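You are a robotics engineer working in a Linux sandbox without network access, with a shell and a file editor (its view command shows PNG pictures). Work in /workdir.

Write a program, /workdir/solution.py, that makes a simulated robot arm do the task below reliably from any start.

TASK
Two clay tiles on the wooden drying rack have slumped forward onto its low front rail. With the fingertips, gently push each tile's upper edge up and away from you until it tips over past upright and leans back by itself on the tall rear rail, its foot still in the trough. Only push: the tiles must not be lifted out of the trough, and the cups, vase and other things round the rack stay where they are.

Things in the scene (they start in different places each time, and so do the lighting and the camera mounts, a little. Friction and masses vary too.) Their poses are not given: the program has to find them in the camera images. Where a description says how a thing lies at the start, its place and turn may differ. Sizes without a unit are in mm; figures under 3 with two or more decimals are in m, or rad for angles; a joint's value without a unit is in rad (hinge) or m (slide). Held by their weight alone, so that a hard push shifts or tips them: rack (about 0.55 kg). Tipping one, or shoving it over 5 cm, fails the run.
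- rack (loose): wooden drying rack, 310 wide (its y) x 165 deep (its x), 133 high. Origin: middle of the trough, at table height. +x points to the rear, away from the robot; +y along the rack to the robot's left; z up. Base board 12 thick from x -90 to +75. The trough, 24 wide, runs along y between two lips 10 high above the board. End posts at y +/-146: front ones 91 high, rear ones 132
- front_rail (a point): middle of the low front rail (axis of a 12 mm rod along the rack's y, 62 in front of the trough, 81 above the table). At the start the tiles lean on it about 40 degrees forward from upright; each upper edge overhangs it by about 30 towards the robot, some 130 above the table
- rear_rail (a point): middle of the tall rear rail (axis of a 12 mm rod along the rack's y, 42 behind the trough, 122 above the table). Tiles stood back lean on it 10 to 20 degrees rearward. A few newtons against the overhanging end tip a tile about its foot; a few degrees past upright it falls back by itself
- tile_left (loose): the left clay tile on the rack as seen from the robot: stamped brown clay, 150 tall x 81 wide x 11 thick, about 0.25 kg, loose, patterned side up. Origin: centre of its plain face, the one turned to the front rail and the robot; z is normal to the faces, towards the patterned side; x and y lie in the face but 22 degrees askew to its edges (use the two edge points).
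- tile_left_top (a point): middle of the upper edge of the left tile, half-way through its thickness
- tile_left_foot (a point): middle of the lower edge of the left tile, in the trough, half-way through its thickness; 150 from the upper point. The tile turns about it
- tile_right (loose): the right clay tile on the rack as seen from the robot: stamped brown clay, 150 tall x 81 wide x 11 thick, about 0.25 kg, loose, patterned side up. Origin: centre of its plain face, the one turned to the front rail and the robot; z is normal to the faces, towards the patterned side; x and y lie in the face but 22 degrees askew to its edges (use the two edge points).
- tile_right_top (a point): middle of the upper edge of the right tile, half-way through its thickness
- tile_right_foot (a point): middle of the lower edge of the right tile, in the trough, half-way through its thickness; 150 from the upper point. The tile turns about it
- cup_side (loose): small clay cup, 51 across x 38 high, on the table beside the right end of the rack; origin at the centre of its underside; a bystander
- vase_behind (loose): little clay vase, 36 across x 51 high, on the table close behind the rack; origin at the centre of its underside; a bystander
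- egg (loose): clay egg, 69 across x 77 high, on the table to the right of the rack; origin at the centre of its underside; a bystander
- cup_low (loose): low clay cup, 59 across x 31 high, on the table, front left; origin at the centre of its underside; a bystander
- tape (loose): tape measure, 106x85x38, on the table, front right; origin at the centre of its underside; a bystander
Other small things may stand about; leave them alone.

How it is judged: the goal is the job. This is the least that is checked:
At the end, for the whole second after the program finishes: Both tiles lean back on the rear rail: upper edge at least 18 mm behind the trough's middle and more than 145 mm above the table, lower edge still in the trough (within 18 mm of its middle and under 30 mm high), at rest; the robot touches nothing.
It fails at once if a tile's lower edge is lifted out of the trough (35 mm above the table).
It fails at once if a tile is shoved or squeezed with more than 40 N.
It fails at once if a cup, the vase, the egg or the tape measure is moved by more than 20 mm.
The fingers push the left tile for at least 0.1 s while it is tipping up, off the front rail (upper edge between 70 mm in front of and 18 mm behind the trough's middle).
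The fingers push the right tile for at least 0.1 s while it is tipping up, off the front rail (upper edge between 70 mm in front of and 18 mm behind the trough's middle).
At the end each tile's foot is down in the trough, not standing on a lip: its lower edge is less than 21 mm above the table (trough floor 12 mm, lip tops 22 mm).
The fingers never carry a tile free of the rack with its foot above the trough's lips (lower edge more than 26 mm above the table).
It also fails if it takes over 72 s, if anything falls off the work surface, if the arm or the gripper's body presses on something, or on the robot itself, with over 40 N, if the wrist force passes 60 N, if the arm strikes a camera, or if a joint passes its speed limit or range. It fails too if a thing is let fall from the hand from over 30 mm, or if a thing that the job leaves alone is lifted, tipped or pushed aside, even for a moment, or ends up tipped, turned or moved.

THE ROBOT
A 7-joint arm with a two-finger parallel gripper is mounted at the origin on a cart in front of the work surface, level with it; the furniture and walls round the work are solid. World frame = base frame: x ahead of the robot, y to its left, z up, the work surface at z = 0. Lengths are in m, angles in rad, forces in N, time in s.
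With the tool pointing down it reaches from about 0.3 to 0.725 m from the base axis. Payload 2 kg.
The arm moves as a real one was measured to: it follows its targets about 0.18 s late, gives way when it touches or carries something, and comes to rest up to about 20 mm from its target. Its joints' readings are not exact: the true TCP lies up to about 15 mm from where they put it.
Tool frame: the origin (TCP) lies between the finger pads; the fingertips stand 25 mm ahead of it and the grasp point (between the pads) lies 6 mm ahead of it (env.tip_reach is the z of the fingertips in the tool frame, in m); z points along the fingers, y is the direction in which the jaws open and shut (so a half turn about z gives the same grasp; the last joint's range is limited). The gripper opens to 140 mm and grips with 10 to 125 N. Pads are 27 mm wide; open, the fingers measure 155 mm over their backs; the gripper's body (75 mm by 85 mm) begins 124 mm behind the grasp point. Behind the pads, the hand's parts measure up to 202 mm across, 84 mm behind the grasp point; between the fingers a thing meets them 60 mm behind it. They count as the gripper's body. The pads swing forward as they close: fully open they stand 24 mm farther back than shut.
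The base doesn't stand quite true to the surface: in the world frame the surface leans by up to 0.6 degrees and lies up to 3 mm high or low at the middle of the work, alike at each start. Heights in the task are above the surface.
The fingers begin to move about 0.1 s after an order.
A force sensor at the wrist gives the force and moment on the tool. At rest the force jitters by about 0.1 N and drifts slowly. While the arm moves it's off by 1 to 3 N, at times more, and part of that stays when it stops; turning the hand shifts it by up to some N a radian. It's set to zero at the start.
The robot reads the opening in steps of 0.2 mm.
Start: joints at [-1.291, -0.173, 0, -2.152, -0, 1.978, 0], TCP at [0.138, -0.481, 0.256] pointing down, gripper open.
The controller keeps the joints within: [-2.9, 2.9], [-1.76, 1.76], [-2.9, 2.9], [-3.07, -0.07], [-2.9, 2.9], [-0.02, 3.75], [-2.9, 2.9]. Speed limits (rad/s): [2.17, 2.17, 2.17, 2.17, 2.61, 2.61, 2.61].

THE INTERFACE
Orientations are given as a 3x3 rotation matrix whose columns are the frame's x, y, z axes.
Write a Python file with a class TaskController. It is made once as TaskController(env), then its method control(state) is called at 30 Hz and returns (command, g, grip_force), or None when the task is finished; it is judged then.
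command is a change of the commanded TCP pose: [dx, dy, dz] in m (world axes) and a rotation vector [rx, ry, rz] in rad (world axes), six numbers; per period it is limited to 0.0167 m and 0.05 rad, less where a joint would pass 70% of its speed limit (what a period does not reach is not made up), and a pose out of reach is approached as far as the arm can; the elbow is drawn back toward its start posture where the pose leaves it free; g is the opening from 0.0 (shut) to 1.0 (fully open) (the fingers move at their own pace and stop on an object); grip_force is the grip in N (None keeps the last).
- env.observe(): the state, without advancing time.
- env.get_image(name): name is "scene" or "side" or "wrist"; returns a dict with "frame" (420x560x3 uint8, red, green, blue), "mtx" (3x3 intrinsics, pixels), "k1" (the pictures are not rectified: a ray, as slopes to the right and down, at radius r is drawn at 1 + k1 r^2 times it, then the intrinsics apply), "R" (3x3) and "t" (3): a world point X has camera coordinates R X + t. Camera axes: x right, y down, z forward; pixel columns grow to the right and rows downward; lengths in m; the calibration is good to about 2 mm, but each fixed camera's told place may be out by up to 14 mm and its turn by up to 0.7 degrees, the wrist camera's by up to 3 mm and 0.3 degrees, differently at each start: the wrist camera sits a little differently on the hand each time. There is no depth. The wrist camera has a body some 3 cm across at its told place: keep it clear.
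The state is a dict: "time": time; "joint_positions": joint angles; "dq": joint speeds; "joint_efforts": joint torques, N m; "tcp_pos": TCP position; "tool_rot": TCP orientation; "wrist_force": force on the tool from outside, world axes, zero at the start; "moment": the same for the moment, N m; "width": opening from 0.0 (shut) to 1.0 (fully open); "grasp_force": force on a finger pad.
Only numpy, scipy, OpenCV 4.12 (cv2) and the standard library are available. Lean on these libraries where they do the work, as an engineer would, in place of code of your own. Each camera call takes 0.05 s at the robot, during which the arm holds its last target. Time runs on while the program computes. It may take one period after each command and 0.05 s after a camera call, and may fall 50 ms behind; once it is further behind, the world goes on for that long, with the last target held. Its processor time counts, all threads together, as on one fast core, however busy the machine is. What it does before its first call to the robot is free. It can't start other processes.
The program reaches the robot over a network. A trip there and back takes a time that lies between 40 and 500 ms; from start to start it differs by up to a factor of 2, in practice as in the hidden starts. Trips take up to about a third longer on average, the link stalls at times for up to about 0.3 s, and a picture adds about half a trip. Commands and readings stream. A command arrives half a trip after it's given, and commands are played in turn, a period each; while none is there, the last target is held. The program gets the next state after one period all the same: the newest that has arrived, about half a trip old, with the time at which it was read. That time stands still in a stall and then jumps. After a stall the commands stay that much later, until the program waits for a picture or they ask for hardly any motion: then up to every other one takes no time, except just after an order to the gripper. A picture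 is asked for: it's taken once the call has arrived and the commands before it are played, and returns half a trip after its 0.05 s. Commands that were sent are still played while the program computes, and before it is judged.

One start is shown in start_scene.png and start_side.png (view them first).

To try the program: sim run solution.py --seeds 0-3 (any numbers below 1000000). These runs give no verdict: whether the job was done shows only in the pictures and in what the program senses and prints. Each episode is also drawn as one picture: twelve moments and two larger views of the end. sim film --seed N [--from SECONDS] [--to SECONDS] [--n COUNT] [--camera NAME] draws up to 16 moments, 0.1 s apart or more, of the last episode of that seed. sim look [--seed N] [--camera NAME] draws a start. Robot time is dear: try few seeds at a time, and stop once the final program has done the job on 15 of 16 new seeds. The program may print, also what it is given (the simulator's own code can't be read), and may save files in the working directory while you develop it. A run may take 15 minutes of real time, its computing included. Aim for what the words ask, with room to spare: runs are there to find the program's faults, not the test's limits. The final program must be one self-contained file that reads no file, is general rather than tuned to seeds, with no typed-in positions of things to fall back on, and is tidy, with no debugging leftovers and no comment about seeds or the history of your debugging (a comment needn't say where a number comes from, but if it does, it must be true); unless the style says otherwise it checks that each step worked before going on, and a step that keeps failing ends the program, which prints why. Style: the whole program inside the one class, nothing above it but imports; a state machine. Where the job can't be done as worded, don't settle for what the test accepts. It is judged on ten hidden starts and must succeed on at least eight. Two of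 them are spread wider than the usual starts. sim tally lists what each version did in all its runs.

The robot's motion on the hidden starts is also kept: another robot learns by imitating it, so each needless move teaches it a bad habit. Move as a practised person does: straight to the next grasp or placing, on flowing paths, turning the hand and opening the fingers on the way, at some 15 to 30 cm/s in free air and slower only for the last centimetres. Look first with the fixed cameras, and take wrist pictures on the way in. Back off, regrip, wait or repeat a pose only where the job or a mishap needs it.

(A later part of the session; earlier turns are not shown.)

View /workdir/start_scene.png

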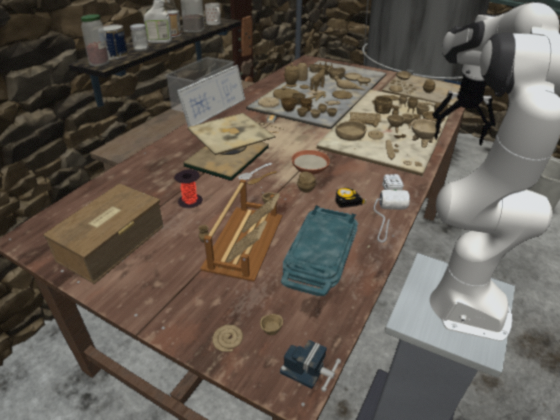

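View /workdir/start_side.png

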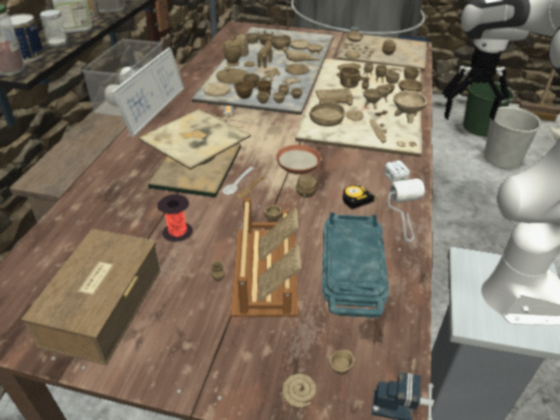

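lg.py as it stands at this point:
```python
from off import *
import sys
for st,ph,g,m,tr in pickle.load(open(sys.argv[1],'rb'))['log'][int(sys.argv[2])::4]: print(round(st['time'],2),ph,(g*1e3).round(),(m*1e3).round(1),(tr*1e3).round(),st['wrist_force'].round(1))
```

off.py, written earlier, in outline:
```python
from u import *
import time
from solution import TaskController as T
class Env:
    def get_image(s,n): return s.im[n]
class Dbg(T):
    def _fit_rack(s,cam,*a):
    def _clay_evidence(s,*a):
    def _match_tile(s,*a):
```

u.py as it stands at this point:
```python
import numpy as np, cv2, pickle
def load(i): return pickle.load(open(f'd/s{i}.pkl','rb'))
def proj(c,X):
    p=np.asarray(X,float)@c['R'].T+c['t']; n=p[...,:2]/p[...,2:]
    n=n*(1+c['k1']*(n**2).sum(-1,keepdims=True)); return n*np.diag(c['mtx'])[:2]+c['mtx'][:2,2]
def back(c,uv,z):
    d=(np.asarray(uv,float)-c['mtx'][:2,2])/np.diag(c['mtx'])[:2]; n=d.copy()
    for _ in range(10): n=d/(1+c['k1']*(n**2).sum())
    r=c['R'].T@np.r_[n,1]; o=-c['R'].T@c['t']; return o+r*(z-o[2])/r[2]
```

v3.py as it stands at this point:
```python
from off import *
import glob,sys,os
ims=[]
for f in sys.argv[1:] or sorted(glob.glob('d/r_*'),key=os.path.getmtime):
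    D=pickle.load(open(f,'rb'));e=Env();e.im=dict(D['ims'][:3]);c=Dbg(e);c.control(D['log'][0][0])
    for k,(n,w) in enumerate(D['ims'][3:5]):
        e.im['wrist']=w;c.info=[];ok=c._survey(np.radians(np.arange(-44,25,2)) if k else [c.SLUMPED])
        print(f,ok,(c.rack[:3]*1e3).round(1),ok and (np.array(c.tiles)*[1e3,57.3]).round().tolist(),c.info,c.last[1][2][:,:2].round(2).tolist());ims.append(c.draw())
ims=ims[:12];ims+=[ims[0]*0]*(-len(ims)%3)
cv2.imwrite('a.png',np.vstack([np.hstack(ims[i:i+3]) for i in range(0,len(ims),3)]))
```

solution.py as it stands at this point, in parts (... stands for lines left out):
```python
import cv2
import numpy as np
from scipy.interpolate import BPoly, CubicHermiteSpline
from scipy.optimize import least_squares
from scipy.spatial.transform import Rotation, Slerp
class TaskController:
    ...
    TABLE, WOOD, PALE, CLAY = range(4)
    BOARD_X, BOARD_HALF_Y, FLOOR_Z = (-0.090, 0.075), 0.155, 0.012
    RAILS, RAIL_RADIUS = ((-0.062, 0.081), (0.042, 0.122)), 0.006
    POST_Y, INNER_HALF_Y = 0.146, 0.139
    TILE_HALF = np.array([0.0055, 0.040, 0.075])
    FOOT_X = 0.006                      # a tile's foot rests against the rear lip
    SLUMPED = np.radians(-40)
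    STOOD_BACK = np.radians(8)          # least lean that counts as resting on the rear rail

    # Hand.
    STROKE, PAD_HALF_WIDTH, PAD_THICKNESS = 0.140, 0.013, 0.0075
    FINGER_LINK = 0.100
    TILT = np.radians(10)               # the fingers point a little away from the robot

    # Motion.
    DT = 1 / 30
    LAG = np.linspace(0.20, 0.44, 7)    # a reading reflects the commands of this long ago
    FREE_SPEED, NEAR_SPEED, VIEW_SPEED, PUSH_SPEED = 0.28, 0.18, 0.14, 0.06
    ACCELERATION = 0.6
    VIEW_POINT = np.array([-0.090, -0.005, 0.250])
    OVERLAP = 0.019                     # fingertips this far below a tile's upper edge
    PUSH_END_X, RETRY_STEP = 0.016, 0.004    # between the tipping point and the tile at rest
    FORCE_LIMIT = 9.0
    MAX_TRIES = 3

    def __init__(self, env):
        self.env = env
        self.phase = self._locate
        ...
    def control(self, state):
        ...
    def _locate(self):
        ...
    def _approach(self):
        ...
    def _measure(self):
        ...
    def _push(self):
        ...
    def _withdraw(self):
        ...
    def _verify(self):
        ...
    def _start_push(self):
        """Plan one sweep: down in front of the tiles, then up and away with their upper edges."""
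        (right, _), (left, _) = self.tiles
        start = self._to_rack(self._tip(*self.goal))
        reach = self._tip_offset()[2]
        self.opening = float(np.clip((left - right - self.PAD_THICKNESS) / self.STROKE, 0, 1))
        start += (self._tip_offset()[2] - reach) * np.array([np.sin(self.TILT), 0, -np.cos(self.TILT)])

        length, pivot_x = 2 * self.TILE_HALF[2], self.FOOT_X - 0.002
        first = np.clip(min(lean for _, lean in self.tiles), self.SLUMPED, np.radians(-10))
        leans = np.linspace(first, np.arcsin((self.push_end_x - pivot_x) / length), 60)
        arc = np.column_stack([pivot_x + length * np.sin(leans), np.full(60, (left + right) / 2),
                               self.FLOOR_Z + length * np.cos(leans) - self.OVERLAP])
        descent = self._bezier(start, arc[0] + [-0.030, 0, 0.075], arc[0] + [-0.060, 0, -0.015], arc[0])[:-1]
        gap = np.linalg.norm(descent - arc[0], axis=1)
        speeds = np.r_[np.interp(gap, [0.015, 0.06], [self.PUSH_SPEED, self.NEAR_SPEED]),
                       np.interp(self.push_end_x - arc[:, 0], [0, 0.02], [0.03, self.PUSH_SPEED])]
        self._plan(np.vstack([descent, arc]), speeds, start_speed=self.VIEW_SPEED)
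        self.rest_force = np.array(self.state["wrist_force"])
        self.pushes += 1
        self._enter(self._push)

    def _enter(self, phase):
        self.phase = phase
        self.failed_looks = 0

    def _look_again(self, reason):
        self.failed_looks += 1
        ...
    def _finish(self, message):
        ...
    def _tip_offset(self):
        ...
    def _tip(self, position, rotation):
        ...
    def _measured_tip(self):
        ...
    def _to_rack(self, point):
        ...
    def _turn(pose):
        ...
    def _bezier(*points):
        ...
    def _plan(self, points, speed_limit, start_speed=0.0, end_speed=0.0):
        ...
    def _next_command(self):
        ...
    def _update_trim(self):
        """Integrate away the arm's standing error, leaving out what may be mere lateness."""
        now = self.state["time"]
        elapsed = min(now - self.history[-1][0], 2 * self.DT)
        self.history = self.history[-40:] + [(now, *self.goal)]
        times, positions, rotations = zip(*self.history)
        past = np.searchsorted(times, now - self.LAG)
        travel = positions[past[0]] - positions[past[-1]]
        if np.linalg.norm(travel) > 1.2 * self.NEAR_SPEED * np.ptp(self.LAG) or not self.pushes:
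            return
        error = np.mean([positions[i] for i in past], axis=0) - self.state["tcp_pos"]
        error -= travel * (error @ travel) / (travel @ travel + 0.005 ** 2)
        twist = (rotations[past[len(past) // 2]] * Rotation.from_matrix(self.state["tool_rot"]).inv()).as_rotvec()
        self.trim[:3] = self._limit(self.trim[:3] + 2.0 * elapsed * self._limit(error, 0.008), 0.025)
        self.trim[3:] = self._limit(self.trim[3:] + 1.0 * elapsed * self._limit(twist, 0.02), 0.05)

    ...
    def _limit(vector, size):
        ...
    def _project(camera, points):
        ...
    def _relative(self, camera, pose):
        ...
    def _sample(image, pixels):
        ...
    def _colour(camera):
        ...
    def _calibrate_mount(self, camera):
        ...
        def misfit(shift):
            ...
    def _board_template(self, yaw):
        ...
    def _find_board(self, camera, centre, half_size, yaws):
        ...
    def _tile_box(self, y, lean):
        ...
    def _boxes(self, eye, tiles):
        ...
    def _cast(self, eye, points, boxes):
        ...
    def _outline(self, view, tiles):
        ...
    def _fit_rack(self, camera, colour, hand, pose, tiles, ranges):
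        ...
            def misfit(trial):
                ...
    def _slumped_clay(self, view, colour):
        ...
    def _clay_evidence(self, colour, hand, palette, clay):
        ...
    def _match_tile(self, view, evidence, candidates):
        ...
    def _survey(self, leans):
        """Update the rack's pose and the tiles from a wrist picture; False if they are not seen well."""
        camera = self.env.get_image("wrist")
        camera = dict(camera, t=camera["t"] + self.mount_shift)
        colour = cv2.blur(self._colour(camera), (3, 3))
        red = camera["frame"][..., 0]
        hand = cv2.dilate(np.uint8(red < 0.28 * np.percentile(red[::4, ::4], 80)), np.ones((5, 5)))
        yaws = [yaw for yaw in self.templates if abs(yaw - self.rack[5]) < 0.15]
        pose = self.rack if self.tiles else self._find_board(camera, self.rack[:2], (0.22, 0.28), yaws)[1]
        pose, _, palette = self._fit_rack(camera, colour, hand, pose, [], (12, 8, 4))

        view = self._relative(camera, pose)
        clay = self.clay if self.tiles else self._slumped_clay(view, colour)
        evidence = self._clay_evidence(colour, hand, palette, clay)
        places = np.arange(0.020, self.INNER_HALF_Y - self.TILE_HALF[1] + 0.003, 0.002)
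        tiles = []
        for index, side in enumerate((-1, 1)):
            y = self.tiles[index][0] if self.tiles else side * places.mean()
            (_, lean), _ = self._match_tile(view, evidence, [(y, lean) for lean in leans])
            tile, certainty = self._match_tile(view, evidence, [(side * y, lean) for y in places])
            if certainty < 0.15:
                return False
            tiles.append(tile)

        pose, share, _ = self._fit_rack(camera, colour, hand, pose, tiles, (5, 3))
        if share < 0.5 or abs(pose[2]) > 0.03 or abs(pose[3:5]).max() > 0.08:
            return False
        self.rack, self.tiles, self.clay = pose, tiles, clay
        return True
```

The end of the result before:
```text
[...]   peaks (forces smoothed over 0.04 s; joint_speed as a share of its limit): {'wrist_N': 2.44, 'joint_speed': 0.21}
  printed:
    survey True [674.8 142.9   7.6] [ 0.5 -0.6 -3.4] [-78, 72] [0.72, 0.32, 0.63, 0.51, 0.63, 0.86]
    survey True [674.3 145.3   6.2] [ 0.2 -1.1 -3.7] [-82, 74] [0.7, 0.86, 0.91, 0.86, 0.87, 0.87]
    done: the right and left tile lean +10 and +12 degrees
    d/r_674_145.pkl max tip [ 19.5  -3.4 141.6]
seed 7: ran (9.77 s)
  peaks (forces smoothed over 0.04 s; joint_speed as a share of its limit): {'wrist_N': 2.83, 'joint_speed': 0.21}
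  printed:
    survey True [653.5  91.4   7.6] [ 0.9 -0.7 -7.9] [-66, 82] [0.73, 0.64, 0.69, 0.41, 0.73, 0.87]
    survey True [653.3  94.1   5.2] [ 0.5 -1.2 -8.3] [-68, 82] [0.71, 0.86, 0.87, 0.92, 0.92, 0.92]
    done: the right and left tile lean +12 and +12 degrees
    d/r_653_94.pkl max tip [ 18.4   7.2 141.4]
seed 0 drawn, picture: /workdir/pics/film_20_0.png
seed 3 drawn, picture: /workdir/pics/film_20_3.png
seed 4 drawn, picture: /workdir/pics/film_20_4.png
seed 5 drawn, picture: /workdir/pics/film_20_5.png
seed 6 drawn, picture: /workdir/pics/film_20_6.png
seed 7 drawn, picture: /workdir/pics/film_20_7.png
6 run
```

```bash
cd /workdir; sim film --seed 5 --from 4.6 --to 8.6 --n 12 --camera side; cp $(ls -t pics/part* | head -1) b.png; sed 's/= 0.016, 0.004 /= -0.016, 0.016 /' dev.py > dev_short.py; sim run dev_short.py --seeds 8; sim film --seed 8 --from 6 --to 19 --n 16 --camera side; cp $(ls -t pics/part* | head -1) c.png
```

View /workdir/b.png

View /workdir/c.png

```text
picture: /workdir/pics/part_1_5.png
seed 8: ran (19.18 s)
  peaks (forces smoothed over 0.04 s; joint_speed as a share of its limit): {'wrist_N': 3.11, 'joint_speed': 0.29}
  printed:
    survey True [601.4 160.4   6.6] [ 0.2 -0.3  9.3] [-68, 62] [0.69, 0.55, 0.61, 0.59, 0.61, 0.82]
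    survey True [598.1 161.6   6.8] [ 0.1 -0.5  9.2] [-66, 62] [0.58, 0.59, 0.6, 0.57, 0.57, 0.75]
    pushing again: the right and left tile lean -40 and -40 degrees
    survey True [610.8 164.9   7.3] [ 0.4 -0.5  9.5] [-66, 58] [0.54, 0.44, 0.44, 0.42, 0.43, 0.76]
    pushing again: the right and left tile lean -40 and -40 degrees
    survey False [610.8 164.9   7.3] [ 0.4 -0.5  9.5] [-66, 58] [0.44, 0.16, 0.27, 0.19, 0.34, 0.44]
    survey False [610.8 164.9   7.3] [ 0.4 -0.5  9.5] [-66, 58] [0.36, -0.08, 0.0]
    survey False [610.8 164.9   7.3] [ 0.4 -0.5  9.5] [-66, 58] [0.37, 0.2, 0.27, 0.21, 0.23, 0.34]
    stopped: the wrist camera does not show both tiles on the rack after the push
    d/r_610_164.pkl max tip [ 16.3  -4.2 141.5]
seed 8 drawn, picture: /workdir/pics/film_21_8.png
1 run
picture: /workdir/pics/part_2_8.png
```

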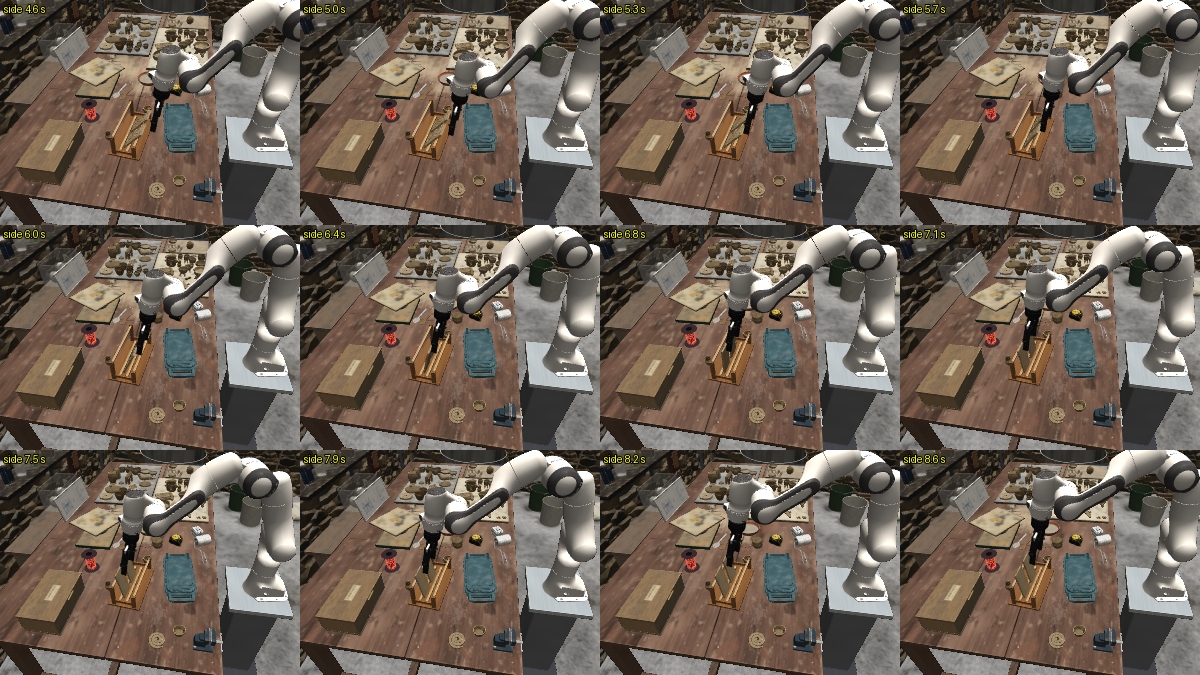

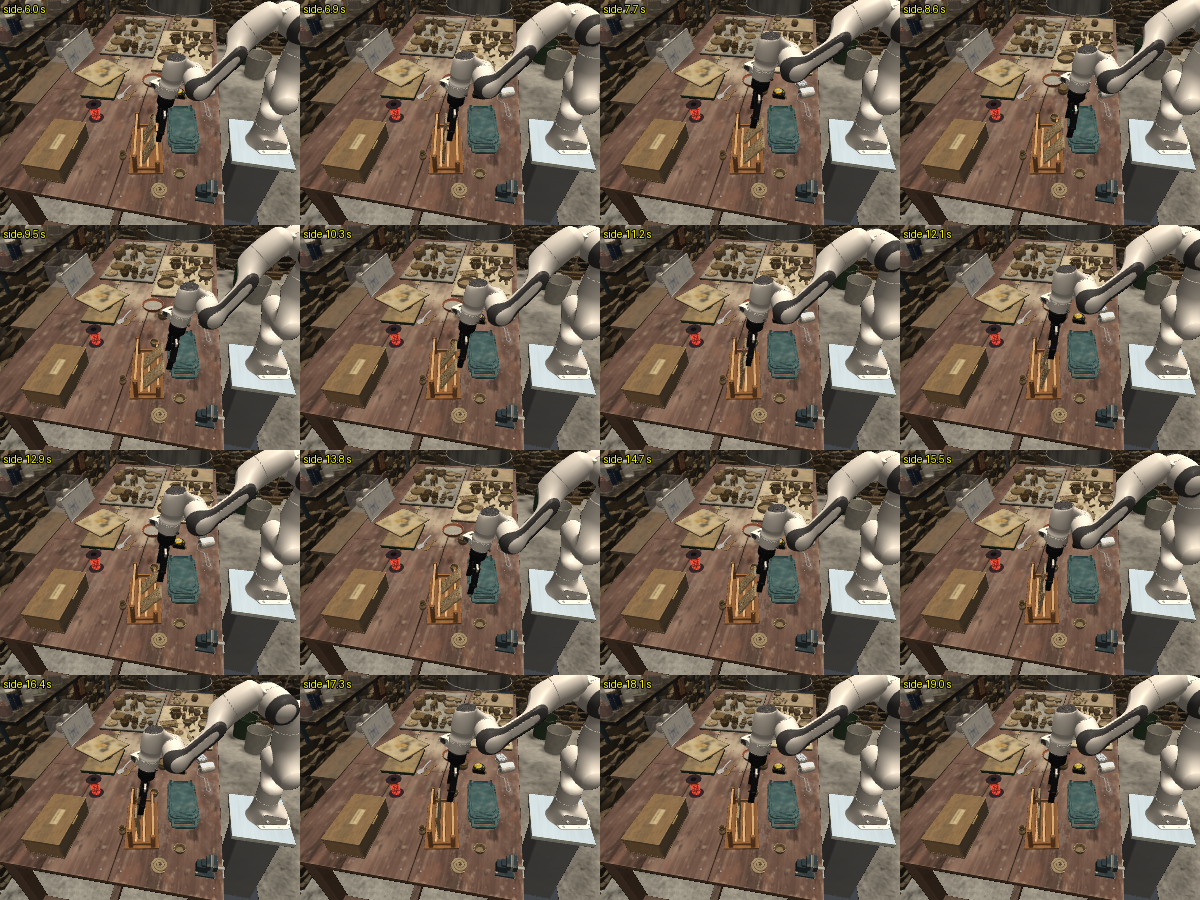

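```bash
cd /workdir; sed -i "s/D\['ims'\]\[3:5\]/D['ims'][3:-1]/" v3.py; python3 v3.py d/r_610_164.pkl
```

View /workdir/a.png

```text
d/r_610_164.pkl True [601.4 160.4   6.6] [[-68.0, -40.0], [62.0, -40.0]] [0.69, 0.55, 0.61, 0.59, 0.61, 0.82] [[0.22, 0.11], [0.34, 0.4], [0.17, 0.29], [0.15, 0.25]]
d/r_610_164.pkl True [598.1 161.6   6.8] [[-66.0, -40.0], [62.0, -40.0]] [0.58, 0.59, 0.6, 0.57, 0.57, 0.75] [[0.22, 0.11], [0.34, 0.4], [0.17, 0.3], [0.15, 0.26]]
d/r_610_164.pkl True [610.8 164.9   7.3] [[-66.0, -40.0], [58.0, -40.0]] [0.54, 0.44, 0.44, 0.42, 0.43, 0.76] [[0.22, 0.11], [0.34, 0.4], [0.17, 0.29], [0.15, 0.26]]
d/r_610_164.pkl False [610.8 164.9   7.3] False [0.44, 0.16, 0.27, 0.19, 0.34, 0.44] [[0.21, 0.11], [0.2, 0.27], [0.32, 0.38], [0.16, 0.27]]
d/r_610_164.pkl False [610.8 164.9   7.3] False [0.36, -0.08, 0.0] [[0.2, 0.13], [0.2, 0.27], [0.31, 0.37], [0.0, 0.0]]
d/r_610_164.pkl False [610.8 164.9   7.3] False [0.37, 0.2, 0.27, 0.21, 0.23, 0.34] [[0.2, 0.11], [0.21, 0.27], [0.32, 0.38], [0.14, 0.27]]
```

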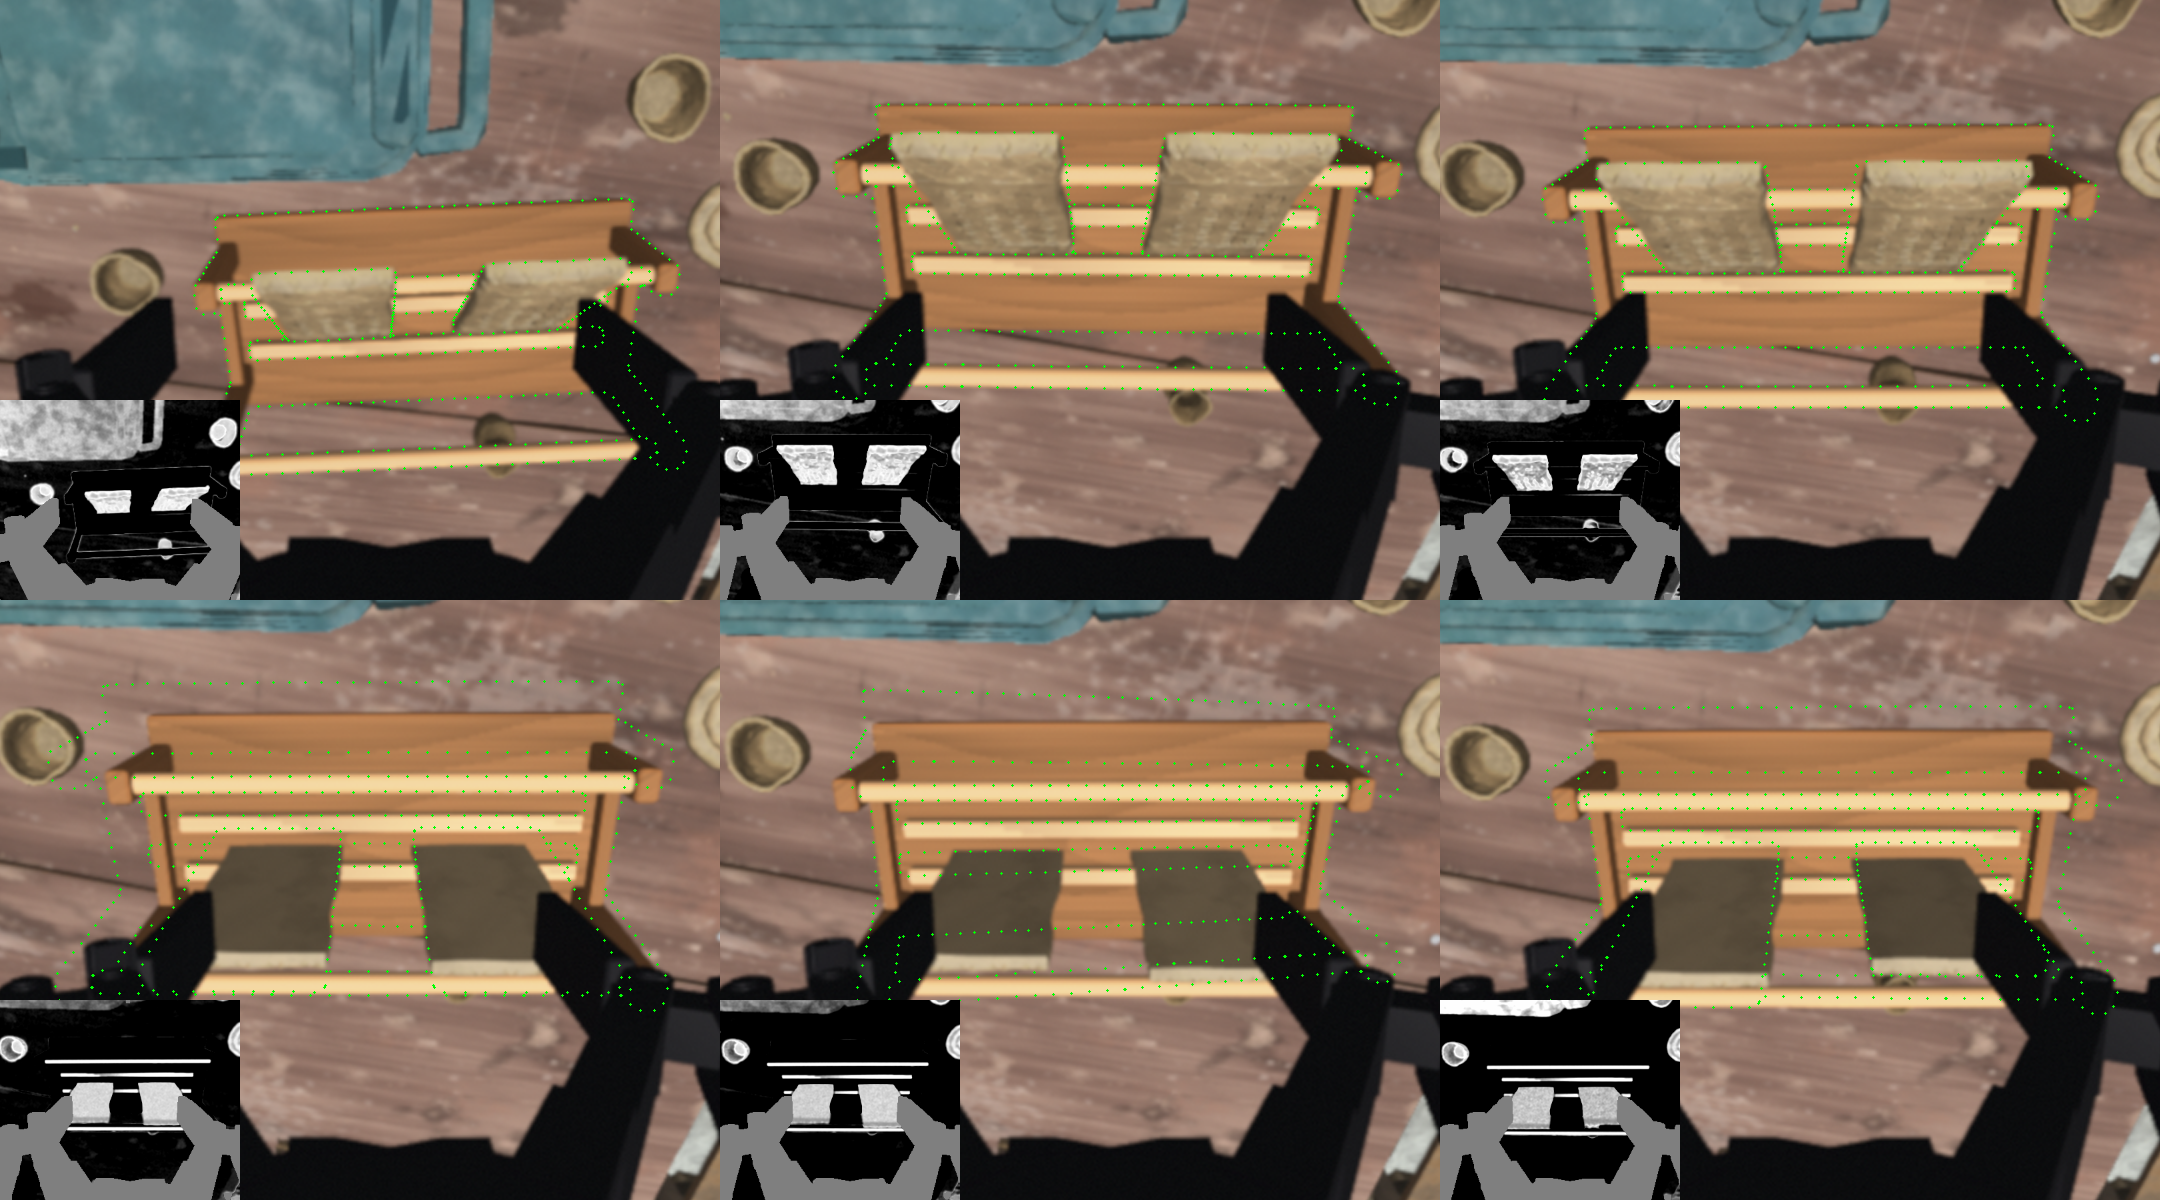

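```bash
cd /workdir; python3 lg.py d/r_610_164.pkl 115 | cut -c1-130; cat > v4.py <<'E'
from off import *
import glob
for f in sorted(glob.glob('d/r_*')+glob.glob('d/old/r_6[67]*')):
    L=[l for l in pickle.load(open(f,'rb'))['log'] if l[1]=='_push'][:125]
    L=[l for l in L if l[3][2]<.145]
    x=np.array([l[3][0] for l in L]);F=np.array([l[0]['wrist_force'] for l in L])
    print(f,[tuple(F[(x>a)&(x<a+.015)].mean(0)[[0,2]].round(1).tolist()) for a in np.arange(-.112,.0,.015)])
E
python3 v4.py
```

```text
4.52 _push [-117.   -3.  110.] [-125.9   -5.2  141.1] [ 3. -1. -2. -6. -6. -5.] [ 0.2  0.2 -0.2]
4.65 _push [-108.   -3.  106.] [-126.9   -5.7  124.2] [ 3. -0. -2. -6. -6. -7.] [ 0.3  0.3 -0.3]
4.78 _push [-100.   -3.  106.] [-123.4   -6.4  112.1] [ 4.  1. -1. -5. -6. -8.] [ 0.9  0.6 -0.7]
4.92 _push [-92.  -3. 108.] [-118.6   -7.2  104.3] [ 4.  2.  0. -4. -6. -8.] [ 0.4  0.4 -0.4]
5.05 _push [-86.  -3. 113.] [-110.6   -6.5  103.2] [ 5.  3.  1. -3. -7. -9.] [ 0.3  0.2 -0.2]
5.18 _push [-80.  -3. 117.] [-99.8  -4.8 106.3] [  5.   3.   2.  -2.  -6. -10.] [ 0.4  0.1 -0.3]
5.32 _push [-73.  -3. 122.] [-90.9  -3.1 110.6] [  5.   4.   1.  -2.  -4. -10.] [-0.9 -0.5 -0.1]
5.45 _push [-66.  -3. 126.] [-86.2  -2.9 114.5] [  5.   4.   1.  -3.  -3. -10.] [-0.5 -0.4 -0.3]
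5.58 _push [-59.  -3. 129.] [-79.9  -2.6 119.2] [  5.   4.   1.  -3.  -2. -11.] [-0.6 -0.6 -0.3]
5.72 _push [-52.  -3. 132.] [-72.8  -2.5 123.8] [  6.   4.   1.  -3.  -0. -11.] [-0.7 -0.5  0. ]
5.85 _push [-44.  -3. 135.] [-65.1  -2.3 128.1] [  6.   3.   0.  -4.   1. -11.] [-0.5 -0.6  1.1]
5.98 _push [-37.  -3. 137.] [-57.1  -2.2 131.8] [  6.   3.   0.  -4.   2. -11.] [-0.  -0.7  0.5]
6.12 _push [-30.  -3. 139.] [-49.   -1.9 134.5] [  7.   3.  -0.  -5.   3. -12.] [ 0.1 -0.5  0.8]
6.25 _push [-24.  -3. 140.] [-40.8  -1.5 136.4] [  7.   3.  -0.  -5.   4. -12.] [ 0.  -0.   0.7]
6.38 _push [-19.  -3. 141.] [-32.8  -1.2 137.7] [  7.   2.  -0.  -6.   5. -12.] [0.5 0.4 0.3]
6.52 _push [-16.  -3. 142.] [-25.8  -1.1 138.4] [  7.   2.   0.  -7.   6. -12.] [ 0.8 -0.   0.4]
6.65 _push [-16.  -3. 142.] [-19.9  -1.1 138.9] [  7.   1.   1.  -8.   7. -13.] [0.5 0.2 0.2]
6.78 _withdraw [-19.  -3. 143.] [-15.7  -1.2 139.2] [  7.   1.   1.  -9.   7. -13.] [0.9 0.4 0.2]
6.92 _withdraw [-29.  -3. 151.] [-14.1  -1.5 139.3] [  6.   0.   2. -10.   7. -13.] [1.1 0.4 0. ]
7.05 _withdraw [-39.  -3. 170.] [-14.5  -1.8 139.2] [  6.  -0.   2. -11.   7. -13.] [ 1.1  0.6 -0.1]
7.18 _withdraw [-40.  -3. 193.] [-17.2  -2.  140.6] [  6.  -0.   3. -12.   7. -14.] [ 1.1  0.3 -1. ]
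7.32 _withdraw [-38.  -3. 214.] [-23.   -3.5 152.9] [  5.  -1.   2. -12.   5. -14.] [ 1.6  0.1 -2. ]
7.45 _withdraw [-36.  -3. 224.] [-29.   -5.7 176.3] [  3.  -0.   2. -10.   4. -14.] [ 0.2  0.4 -0.6]
7.58 _verify [-36.  -3. 225.] [-31.3  -7.4 202.5] [  1.   0.   2.  -8.   4. -14.] [0.6 0.3 1.4]
7.9 _push [-52.  -5. 214.] [-28.7  -9.6 222.5] [ -0.   1.   3.  -5.   5. -14.] [ 0.8  0.2 -0.1]
8.03 _push [-72.  -4. 201.] [-29.5  -9.3 221.9] [ -1.   2.   3.  -2.   6. -13.] [1.5 0.3 1.1]
8.17 _push [-90.  -3. 185.] [-39.9  -7.2 213.9] [ -2.   3.   4.  -0.   6. -13.] [ 1.3 -0.1  0.9]
8.3 _push [-105.   -3.  167.] [-58.7  -4.4 200.8] [ -3.   3.   5.   2.   4. -12.] [1.7 0.3 0.6]
8.43 _push [-117.   -2.  149.] [-78.6  -2.2 186.6] [ -4.   3.   7.   3.   2. -12.] [1.  1.  0.2]
8.57 _push [-123.   -2.  132.] [-97.3  -1.4 171.1] [ -5.   2.   7.   5.  -0. -13.] [ 0.1  0.3 -0.2]
8.7 _push [-122.   -2.  117.] [-112.8   -1.8  154.4] [ -5.   2.   8.   6.  -2. -14.] [ 0.8  0.4 -0.1]
8.83 _push [-115.   -2.  108.] [-123.    -2.6  138.1] [ -5.   2.   7.   8.  -4. -15.] [ 0.4  0.6 -1.3]
8.97 _push [-106.   -2.  106.] [-128.3   -3.6  126. ] [ -4.   2.   7.   9.  -6. -16.] [ 0.8  0.1 -0.3]
9.1 _push [-98.  -2. 107.] [-126.3   -3.8  118.8] [ -3.   3.   8.  10.  -6. -16.] [0.9 0.1 0.4]
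9.23 _push [-91.  -2. 109.] [-121.5   -3.9  113.7] [ -3.   3.   7.  10.  -6. -16.] [ 0.3  0.2 -0.7]
9.37 _push [-84.  -2. 114.] [-114.1   -3.3  112.8] [ -2.   4.   6.  10.  -6. -16.] [0.9 0.3 0.3]
9.5 _push [-78.  -2. 119.] [-104.5   -2.   114.8] [ -2.   4.   4.   9.  -6. -16.] [ 0.2  1.1 -0.1]
9.63 _push [-71.  -2. 123.] [-95.3  -0.6 117.8] [ -0.   4.   2.   7.  -4. -16.] [0.7 0.2 0.2]
9.77 _push [-64.  -2. 127.] [-90.2   0.1 119.6] [  1.   4.   0.   6.  -3. -16.] [-1.8 -0.5  1.6]
9.9 _push [-57.  -2. 130.] [-84.9   0.4 121.7] [  2.   3.  -1.   4.  -2. -15.] [-1.5 -0.6  0.9]
10.03 _push [-50.  -2. 133.] [-77.3   0.6 124.7] [  3.   3.  -2.   2.  -1. -15.] [-1.9 -0.4  1.1]
10.17 _push [-42.  -2. 136.] [-68.8   0.5 127.7] [  4.   2.  -3.  -0.  -0. -14.] [-2.  -0.1  1.8]
10.3 _push [-34.  -2. 138.] [-60.    0.4 130.3] [  5.   2.  -3.  -2.   0. -13.] [-1.2  0.2  1.7]
10.43 _push [-27.  -2. 140.] [-51.    0.2 132.3] [  5.   1.  -3.  -4.   1. -12.] [-0.8  0.3  1.3]
10.57 _push [-19.  -2. 141.] [-42.1  -0.1 133.7] [  5.   1.  -3.  -6.   2. -11.] [-0.8  0.5  0.9]
10.7 _push [-12.  -2. 142.] [-33.3  -0.5 135.1] [  5.   0.  -2.  -7.   2. -11.] [-0.2  0.5  0.5]
10.83 _push [ -6.  -2. 143.] [-24.8  -0.8 136.6] [  5.  -0.  -1.  -9.   3. -10.] [0.  0.1 0.5]
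10.97 _push [ -2.  -2. 143.] [-16.9  -1.1 138.1] [  5.  -0.  -0. -10.   4.  -9.] [-0.2  0.5  0.4]
11.1 _push [ -0.  -2. 143.] [-10.2  -1.3 139.2] [  5.  -1.   1. -11.   5.  -8.] [ 0.6  0.5 -0.2]
11.23 _push [ -0.  -2. 143.] [ -4.7  -1.4 140.1] [  5.  -1.   2. -12.   5.  -7.] [0.5 0.6 0.1]
11.37 _withdraw [ -1.  -2. 143.] [ -1.2  -1.6 140.6] [  5.  -1.   2. -13.   5.  -6.] [ 1.   0.2 -0.1]
11.5 _withdraw [-10.  -2. 149.] [ -0.   -1.8 140.9] [  5.  -1.   3. -14.   6.  -5.] [ 0.8  0.4 -0.4]
11.63 _withdraw [-23.  -2. 165.] [ -0.1  -1.9 141.2] [  5.  -1.   3. -15.   6.  -5.] [ 0.9  0.2 -0.1]
11.77 _withdraw [-31.  -2. 187.] [ -1.9  -1.7 141.7] [  6.  -1.   4. -15.   6.  -4.] [ 1.   0.3 -0.8]
11.9 _withdraw [-34.  -2. 209.] [ -7.1  -1.3 150.7] [  5.  -1.   4. -15.   4.  -3.] [ 0.8  0.2 -1.3]
12.03 _withdraw [-35.  -2. 222.] [-14.5  -1.3 171.9] [  3.  -2.   3. -15.   3.  -3.] [ 1.7  0.8 -0.7]
12.17 _withdraw [-35.  -2. 225.] [-22.   -2.1 197.8] [  1.  -2.   2. -14.   2.  -3.] [0.2 0.8 1.1]
12.48 _push [-62.  -2. 215.] [-43.   -3.3 224.3] [ -0.  -2.   2. -13.   2.  -2.] [0.7 0.2 0.7]
12.62 _push [-81.  -3. 200.] [-43.7  -3.5 223.5] [ -1.  -2.   2. -12.   3.  -2.] [1.4 0.4 0.7]
12.75 _push [-98.  -3. 183.] [-52.5  -4.  215.3] [ -2.  -1.   3. -11.   3.  -2.] [1.8 0.5 0.7]
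12.88 _push [-111.   -3.  164.] [-69.1  -4.3 200.5] [ -3.  -1.   4. -10.   1.  -1.] [1.9 0.2 0. ]
13.02 _push [-121.   -4.  145.] [-86.8  -4.4 184.6] [-4. -1.  5. -8. -2. -2.] [ 1.4 -0.4 -0.3]
13.15 _push [-124.   -4.  128.] [-103.7   -4.7  167.4] [-5. -1.  6. -7. -4. -2.] [1.1 0.4 0.3]
13.28 _push [-121.   -4.  114.] [-117.5   -5.   149.6] [-6. -0.  6. -5. -6. -4.] [0.3 1.5 0.1]
13.42 _push [-112.   -4.  107.] [-126.6   -5.3  133.4] [-5.  0.  6. -4. -7. -5.] [ 0.3  0.3 -0.3]
13.55 _push [-104.   -4.  106.] [-130.4   -5.4  122.5] [-4.  1.  6. -2. -9. -6.] [ 0.5 -0.3 -0.3]
13.68 _push [-96.  -4. 107.] [-127.1   -4.7  115.9] [-3.  1.  7. -2. -9. -8.] [ 0.8  0.5 -0.2]
13.82 _push [-89.  -4. 111.] [-121.7   -4.4  111.6] [-3.  1.  6. -1. -9. -9.] [ 0.7  0.5 -0.4]
13.95 _push [-83.  -4. 115.] [-112.9   -4.   111.9] [ -2.   2.   5.  -1.  -9. -10.] [ 0.6  0.5 -0.2]
14.08 _push [-76.  -4. 120.] [-102.5   -3.5  114.7] [ -1.   2.   3.  -1.  -8. -11.] [ 0.1  0.7 -0.3]
14.22 _push [-69.  -4. 124.] [-93.1  -3.  118.1] [  0.   2.   1.  -2.  -6. -12.] [-0.3  0.1  1.5]
14.35 _push [-62.  -4. 128.] [-89.1  -3.1 119.7] [  2.   2.  -0.  -2.  -4. -12.] [-1.4  0.1  0.3]
14.48 _push [-55.  -4. 131.] [-83.   -3.1 122.4] [  3.   2.  -1.  -3.  -3. -12.] [-1.9  0.1  0.9]
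14.62 _push [-47.  -4. 134.] [-75.   -3.1 125.6] [  4.   2.  -2.  -3.  -2. -12.] [-1.4  0.   1.3]
14.75 _push [-40.  -4. 136.] [-66.3  -3.3 128.5] [  4.   2.  -3.  -4.  -1. -12.] [-1.5  0.   1.1]
14.88 _push [-32.  -4. 139.] [-57.2  -3.4 130.9] [  5.   1.  -3.  -4.   0. -11.] [-1.3 -0.2  0.4]
15.02 _push [-24.  -4. 140.] [-48.   -3.4 132.5] [  5.   1.  -3.  -5.   1. -10.] [-0.7 -0.2  1.2]
15.15 _push [-17.  -4. 142.] [-39.1  -3.4 133.8] [ 5.  1. -2. -5.  2. -8.] [0.3 0.3 0.6]
15.28 _push [ -9.  -4. 142.] [-30.5  -3.5 135.3] [ 5.  1. -1. -6.  3. -7.] [0.4 0.6 0.3]
15.42 _push [ -1.  -4. 143.] [-22.1  -3.5 137. ] [ 5.  1. -0. -6.  4. -5.] [0.7 0.4 0.2]
15.55 _push [  6.  -4. 143.] [-13.9  -3.4 138.8] [ 5.  0.  0. -7.  5. -3.] [0.6 0.8 0.4]
15.68 _push [ 11.  -4. 143.] [ -6.   -3.4 140.1] [ 5.  0.  1. -8.  6. -1.] [ 0.9  0.8 -0. ]
15.82 _push [ 15.  -4. 143.] [  1.6  -3.4 140.9] [ 5.  0.  2. -8.  7.  2.] [0.8 0.1 0.3]
15.95 _push [ 16.  -4. 143.] [  8.1  -3.6 141.4] [ 5. -0.  2. -8.  8.  4.] [1.2 0.3 0. ]
16.08 _push [ 16.  -4. 143.] [ 13.1  -3.9 141.5] [ 5. -0.  3. -9.  8.  7.] [ 0.9 -0.  -0.4]
16.22 _withdraw [ 13.  -4. 144.] [ 15.6  -4.1 141.3] [ 5. -0.  3. -9.  8.  9.] [ 0.8  0.  -0. ]
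16.35 _withdraw [  2.  -4. 151.] [ 16.3  -4.2 141.5] [ 5. -0.  3. -9.  9. 11.] [0.7 0.3 0. ]
16.48 _withdraw [-12.  -4. 168.] [ 16.1  -4.2 141.5] [ 5. -0.  4. -9.  9. 12.] [ 0.6  0.5 -0. ]
16.62 _withdraw [-23.  -4. 189.] [ 14.1  -4.5 143.1] [ 5. -0.  4. -9.  9. 14.] [ 1.2  0.8 -1. ]
16.75 _withdraw [-31.  -4. 210.] [  7.6  -4.9 154.2] [ 4. -0.  3. -9.  8. 15.] [ 1.4  0.5 -0.6]
16.88 _withdraw [-34.  -4. 222.] [ -2.5  -5.1 176. ] [ 2. -0.  2. -8.  6. 16.] [ 1.4  1.1 -0.5]
17.02 _verify [-35.  -4. 225.] [-12.9  -5.2 201.4] [ 0. -1.  1. -7.  6. 17.] [ 0.9 -0.   1.6]
d/old/r_669_156.pkl [(0.0, -0.2), (-2.1, 0.1), (-2.7, 1.4), (-2.0, 1.6), (-1.0, 0.9), (-0.6, 0.3), (-0.3, 0.1), (-0.3, 0.0)]
d/old/r_675_136.pkl [(-0.2, -0.4), (-2.9, 0.6), (-2.7, 1.5), (-2.2, 1.6), (-1.0, 0.7), (-0.5, 0.2), (0.1, -0.2), (-0.1, 0.2)]
d/r_610_164.pkl [(0.6, -0.2), (-0.6, -0.2), (-0.6, 0.1), (-0.4, 0.9), (-0.0, 0.5), (0.7, 0.3), (0.6, 0.1), (nan, nan)]
d/r_653_94.pkl [(-0.6, -0.2), (-2.3, 0.3), (-1.9, 0.4), (-1.9, 0.9), (-1.3, 0.5), (-0.8, 0.4), (-0.5, 0.2), (-0.6, 0.0)]
d/r_671_-38.pkl [(-0.4, -1.0), (-1.7, -1.1), (-2.3, -0.2), (-2.2, 0.8), (-1.7, 0.5), (-1.1, 0.2), (-0.6, -0.3), (-0.3, -0.2)]
d/r_671_52.pkl [(0.4, -0.1), (-1.9, -0.2), (-1.6, 0.3), (-1.3, 1.3), (-0.6, 0.5), (-0.2, 0.4), (0.3, -0.1), (0.4, -0.1)]
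d/r_674_145.pkl [(-0.5, -0.4), (-2.7, 0.3), (-2.7, 0.5), (-2.5, 1.3), (-1.9, 0.7), (-1.2, 0.2), (-0.8, 0.3), (-0.8, 0.1)]
d/r_676_76.pkl [(-0.1, -0.2), (-1.5, -0.9), (-1.6, -0.4), (-1.4, 0.1), (-1.2, 0.0), (-0.5, -0.1), (-0.3, 0.1), (-0.2, -0.4)]
d/r_683_-2.pkl [(-0.9, -0.4), (-2.8, -0.3), (-2.6, 0.2), (-2.3, 0.9), (-1.5, 0.6), (-1.3, 0.2), (-1.1, -0.2), (-1.0, -0.1)]
/workdir/v4.py:7: RuntimeWarning: Mean of empty slice.
  print(f,[tuple(F[(x>a)&(x<a+.015)].mean(0)[[0,2]].round(1).tolist()) for a in np.arange(-.112,.0,.015)])
numpy/_core/_methods.py:136: RuntimeWarning: invalid value encountered in divide
  ret = um.true_divide(
```

```bash
cd /workdir; cat > ed.py <<'E'
s=open('solution.py').read()
def R(a,b):
    global s
    assert s.count(a)==1,a
    s=s.replace(a,b)
a=s.index("        length, pivot_x ="); b=s.index("        descent = ")
s=s[:a]+"        arc = self._push_arc((left + right) / 2)\n"+s[b:]
R("    def _enter(self",'''    def _push_arc(self, y):
        """The tip's path along the tiles' upper edges, from just short of them to past upright.

        It climbs a little faster than the edges, so that pad friction helps to raise them:
        dragging them down would double the sideways force and could slide the rack.
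        """
        length, pivot_x = 2 * self.TILE_HALF[2], self.FOOT_X - 0.003
        last = np.arcsin((self.push_end_x - pivot_x) / (length - self.OVERLAP[1]))
        leans = np.linspace(self.SLUMPED - np.radians(2), last, 60)
        overlap = np.interp(leans, [leans[0], np.radians(-10)], self.OVERLAP)
        x = pivot_x + length * np.sin(leans) + overlap * np.tan(np.minimum(self.TILT, -leans))
        return np.column_stack([x, np.full_like(x, y), self.FLOOR_Z + length * np.cos(leans) - overlap])

    def _enter(self''')
R("    OVERLAP = 0.019                     # fingertips this far below a tile's upper edge","    OVERLAP = (0.033, 0.016)            # fingertips this far below a tile's upper edge: first, last")
R("np.radians(10)               #","np.radians(15)               #")
R("arc[0] + [-0.030, 0, 0.075], arc[0] + [-0.060, 0, -0.015]","arc[0] + [-0.040, 0, 0.085], arc[0] + [-0.055, 0, -0.020]")
R('''        pose = self.rack if self.tiles else self._find_board(camera, self.rack[:2], (0.22, 0.28), yaws)[1]
''','''        _, pose = self._find_board(camera, self.rack[:2], (0.22, 0.28), yaws)
''')
R("self.trim[:3] + 2.0 * elapsed *","self.trim[:3] + self.TRIM_GAIN * elapsed *")
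R("+ 1.0 * elapsed *","+ elapsed *")
R("    ACCELERATION = 0.6\n","    ACCELERATION = 0.6\n    TRIM_GAIN = np.array([2.0, 2.0, 0.4])   # per second; slow in height, to keep the push's slope\n")
open('solution.py','w').write(s)
E
python3 ed.py; python3 v3.py d/r_610_164.pkl d/r_674_145.pkl
cat > v5.py <<'E'
from u import *
D=pickle.load(open('d/w_52.pkl','rb'));a,b=D['w'][1],D['w'][3]
for a,b in((D['w'][1],D['w'][4]),(D['w'][1],D['w'][3])):
    S=cv2.SIFT_create(contrastThreshold=.008);(k1,d1),(k2,d2)=[S.detectAndCompute(c['frame'],np.uint8(c['frame'][...,2]>c['frame'][...,0].astype(int)+12)) for c in(a,b)]
    Z=[]
    for m,n in cv2.BFMatcher().knnMatch(d1,d2,k=2):
        if m.distance<.7*n.distance:
            e,z=min((np.linalg.norm(back(a,k1[m.queryIdx].pt,z)-back(b,k2[m.trainIdx].pt,z)),z) for z in np.arange(-.02,.15,.002))
            if e<.004: Z.append(round(z*1e3))
    print(sorted(Z))
E
python3 v5.py; mv d/r_* d/old; cat solution.py tail.py > dev.py; sim run dev.py --seeds 0,2,6,8; python3 v4.py 2>/dev/null | grep -v old
```

```text
d/r_610_164.pkl True [601.4 160.4   6.6] [[-68.0, -40.0], [62.0, -40.0]] [0.69, 0.55, 0.61, 0.59, 0.61, 0.82] [[0.22, 0.11], [0.34, 0.4], [0.17, 0.29], [0.15, 0.25]]
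d/r_610_164.pkl True [598.  161.1   6.9] [[-64.0, -40.0], [64.0, -40.0]] [0.57, 0.59, 0.6, 0.57, 0.58, 0.81] [[0.22, 0.11], [0.34, 0.4], [0.17, 0.3], [0.15, 0.26]]
d/r_610_164.pkl True [611.  164.6   7.2] [[-66.0, -40.0], [62.0, -40.0]] [0.56, 0.51, 0.51, 0.47, 0.47, 0.79] [[0.22, 0.11], [0.34, 0.4], [0.17, 0.29], [0.15, 0.26]]
d/r_610_164.pkl True [622.8 166.3   6.2] [[-68.0, -2.0], [64.0, 0.0]] [0.59, 0.57, 0.59, 0.62, 0.63, 0.7] [[0.21, 0.11], [0.34, 0.4], [0.15, 0.3], [0.14, 0.23]]
d/r_610_164.pkl True [623.3 166.2   6. ] [[-68.0, -2.0], [64.0, 0.0]] [0.61, 0.59, 0.59, 0.66, 0.66, 0.73] [[0.21, 0.11], [0.34, 0.4], [0.15, 0.29], [0.14, 0.23]]
d/r_610_164.pkl True [623.4 166.3   5.8] [[-68.0, -2.0], [64.0, -4.0]] [0.59, 0.64, 0.64, 0.6, 0.6, 0.68] [[0.21, 0.11], [0.34, 0.4], [0.16, 0.29], [0.13, 0.23]]
d/r_674_145.pkl True [674.8 142.9   7.6] [[-78.0, -40.0], [72.0, -40.0]] [0.72, 0.32, 0.63, 0.51, 0.63, 0.86] [[0.26, 0.14], [0.36, 0.43], [0.21, 0.3], [0.14, 0.22]]
d/r_674_145.pkl True [674.3 145.3   6.3] [[-82.0, 10.0], [74.0, 12.0]] [0.71, 0.85, 0.9, 0.86, 0.87, 0.86] [[0.26, 0.14], [0.36, 0.43], [0.21, 0.3], [0.13, 0.2]]
[]
[30, 30, 32, 36, 36, 36, 36, 36, 38, 38, 38, 40, 40, 40, 40, 40, 40, 42, 42, 42, 42, 42, 42, 42, 44, 44, 44, 44, 44, 44, 44, 44, 44, 44, 44, 44, 44, 44, 44, 44, 46, 46, 46, 46, 46, 46, 46, 46, 46, 46, 46, 46, 46, 46, 46, 46, 46, 46, 46, 46, 46, 46, 46, 46, 46, 46, 46, 48, 48, 48, 48, 48, 48, 48, 48, 48, 48, 48, 48, 48, 48, 48, 48, 48, 48, 50, 50, 50, 50, 50, 50, 50, 50, 50, 50, 50, 50, 50, 50, 50, 50, 50, 50, 50, 50, 50, 50, 52, 52, 52, 52, 52, 52, 52, 52, 52, 52, 52, 52, 52, 52, 52, 52, 52, 52, 54, 54, 54, 54, 54, 54, 54, 54, 54, 54, 54, 54, 54, 54, 54, 54, 54, 54, 54, 54, 54, 54, 56, 56, 56, 56, 56, 56, 56, 56, 56, 56, 56, 58, 58]
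seed 0: ran (9.86 s, 0.05 s of it while the program computed)
  peaks (forces smoothed over 0.04 s; joint_speed as a share of its limit): {'wrist_N': 1.88, 'joint_speed': 0.21}
  printed:
    survey True [684.   -3.5   6.7] [  0.3  -0.7 -14.8] [-48, 80] [0.82, 0.49, 0.61, 0.35, 0.67, 0.82]
    survey True [683.7  -0.9   4.6] [  0.2  -1.  -15. ] [-52, 82] [0.71, 0.82, 0.87, 0.86, 0.89, 0.9]
    done: the right and left tile lean +10 and +12 degrees
    d/r_683_0.pkl max tip [ 17.4  16.9 143.2]
seed 2: ran (10.03 s)
  peaks (forces smoothed over 0.04 s; joint_speed as a share of its limit): {'wrist_N': 2.31, 'joint_speed': 0.22}
  printed:
    survey True [676.1 136.5   7.8] [  1.1  -0.6 -12.4] [-60, 72] [0.79, 0.59, 0.59, 0.43, 0.6, 0.83]
    survey True [675.5 137.5   5.7] [  1.1  -1.  -12.7] [-62, 76] [0.73, 0.82, 0.85, 0.81, 0.86, 0.91]
    done: the right and left tile lean +12 and +12 degrees
    d/r_675_137.pkl max tip [ 16.7   7.2 143.2]
seed 6: ran (10.37 s)
  peaks (forces smoothed over 0.04 s; joint_speed as a share of its limit): {'wrist_N': 1.97, 'joint_speed': 0.21}
  printed:
    survey True [674.9 144.4   8.2] [ 0.5 -0.8 -3.6] [-80, 70] [0.73, 0.3, 0.62, 0.51, 0.59, 0.86]
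    survey True [674.6 146.6   6.3] [ 0.3 -1.2 -3.7] [-82, 72] [0.71, 0.85, 0.88, 0.85, 0.88, 0.88]
    done: the right and left tile lean +12 and +12 degrees
    d/r_674_146.pkl max tip [ 17.5  -4.  143.1]
seed 8: ran (10.17 s, 0.05 s of it while the program computed)
  peaks (forces smoothed over 0.04 s; joint_speed as a share of its limit): {'wrist_N': 1.88, 'joint_speed': 0.22}
  printed:
    survey True [601.5 161.5   7.1] [ 0.2 -0.4  9.3] [-68, 60] [0.68, 0.55, 0.62, 0.58, 0.58, 0.81]
    survey True [600.6 163.7   6. ] [0.6 0.1 9.2] [-68, 64] [0.55, 0.78, 0.78, 0.74, 0.79, 0.67]
    done: the right and left tile lean +10 and +10 degrees
    d/r_600_163.pkl max tip [ 17.2  -3.3 142.9]
seed 0 drawn, picture: /workdir/pics/film_25_0.png
seed 2 drawn, picture: /workdir/pics/film_25_2.png
seed 6 drawn, picture: /workdir/pics/film_25_6.png
seed 8 drawn, picture: /workdir/pics/film_25_8.png
4 run
d/r_600_163.pkl [(0.6, -0.3), (0.1, -0.5), (0.0, -1.1), (0.2, -0.7), (0.3, -0.5), (0.5, -0.3), (0.6, 0.2), (1.0, -0.3)]
d/r_674_146.pkl [(-0.5, -0.3), (-1.7, -0.4), (-1.6, -1.4), (-1.5, -1.1), (-1.3, -1.1), (-1.1, -0.3), (-0.9, 0.1), (nan, nan)]
d/r_675_137.pkl [(-0.1, -0.4), (-1.6, -0.5), (-0.9, -1.4), (-0.8, -1.2), (-0.6, -1.0), (-0.3, -0.8), (-0.2, 0.3), (nan, nan)]
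d/r_683_0.pkl [(-0.6, -0.5), (-1.8, -0.9), (-1.7, -1.4), (-1.1, -1.1), (-1.4, -1.0), (-1.5, -0.8), (-0.9, -0.2), (nan, nan)]
```

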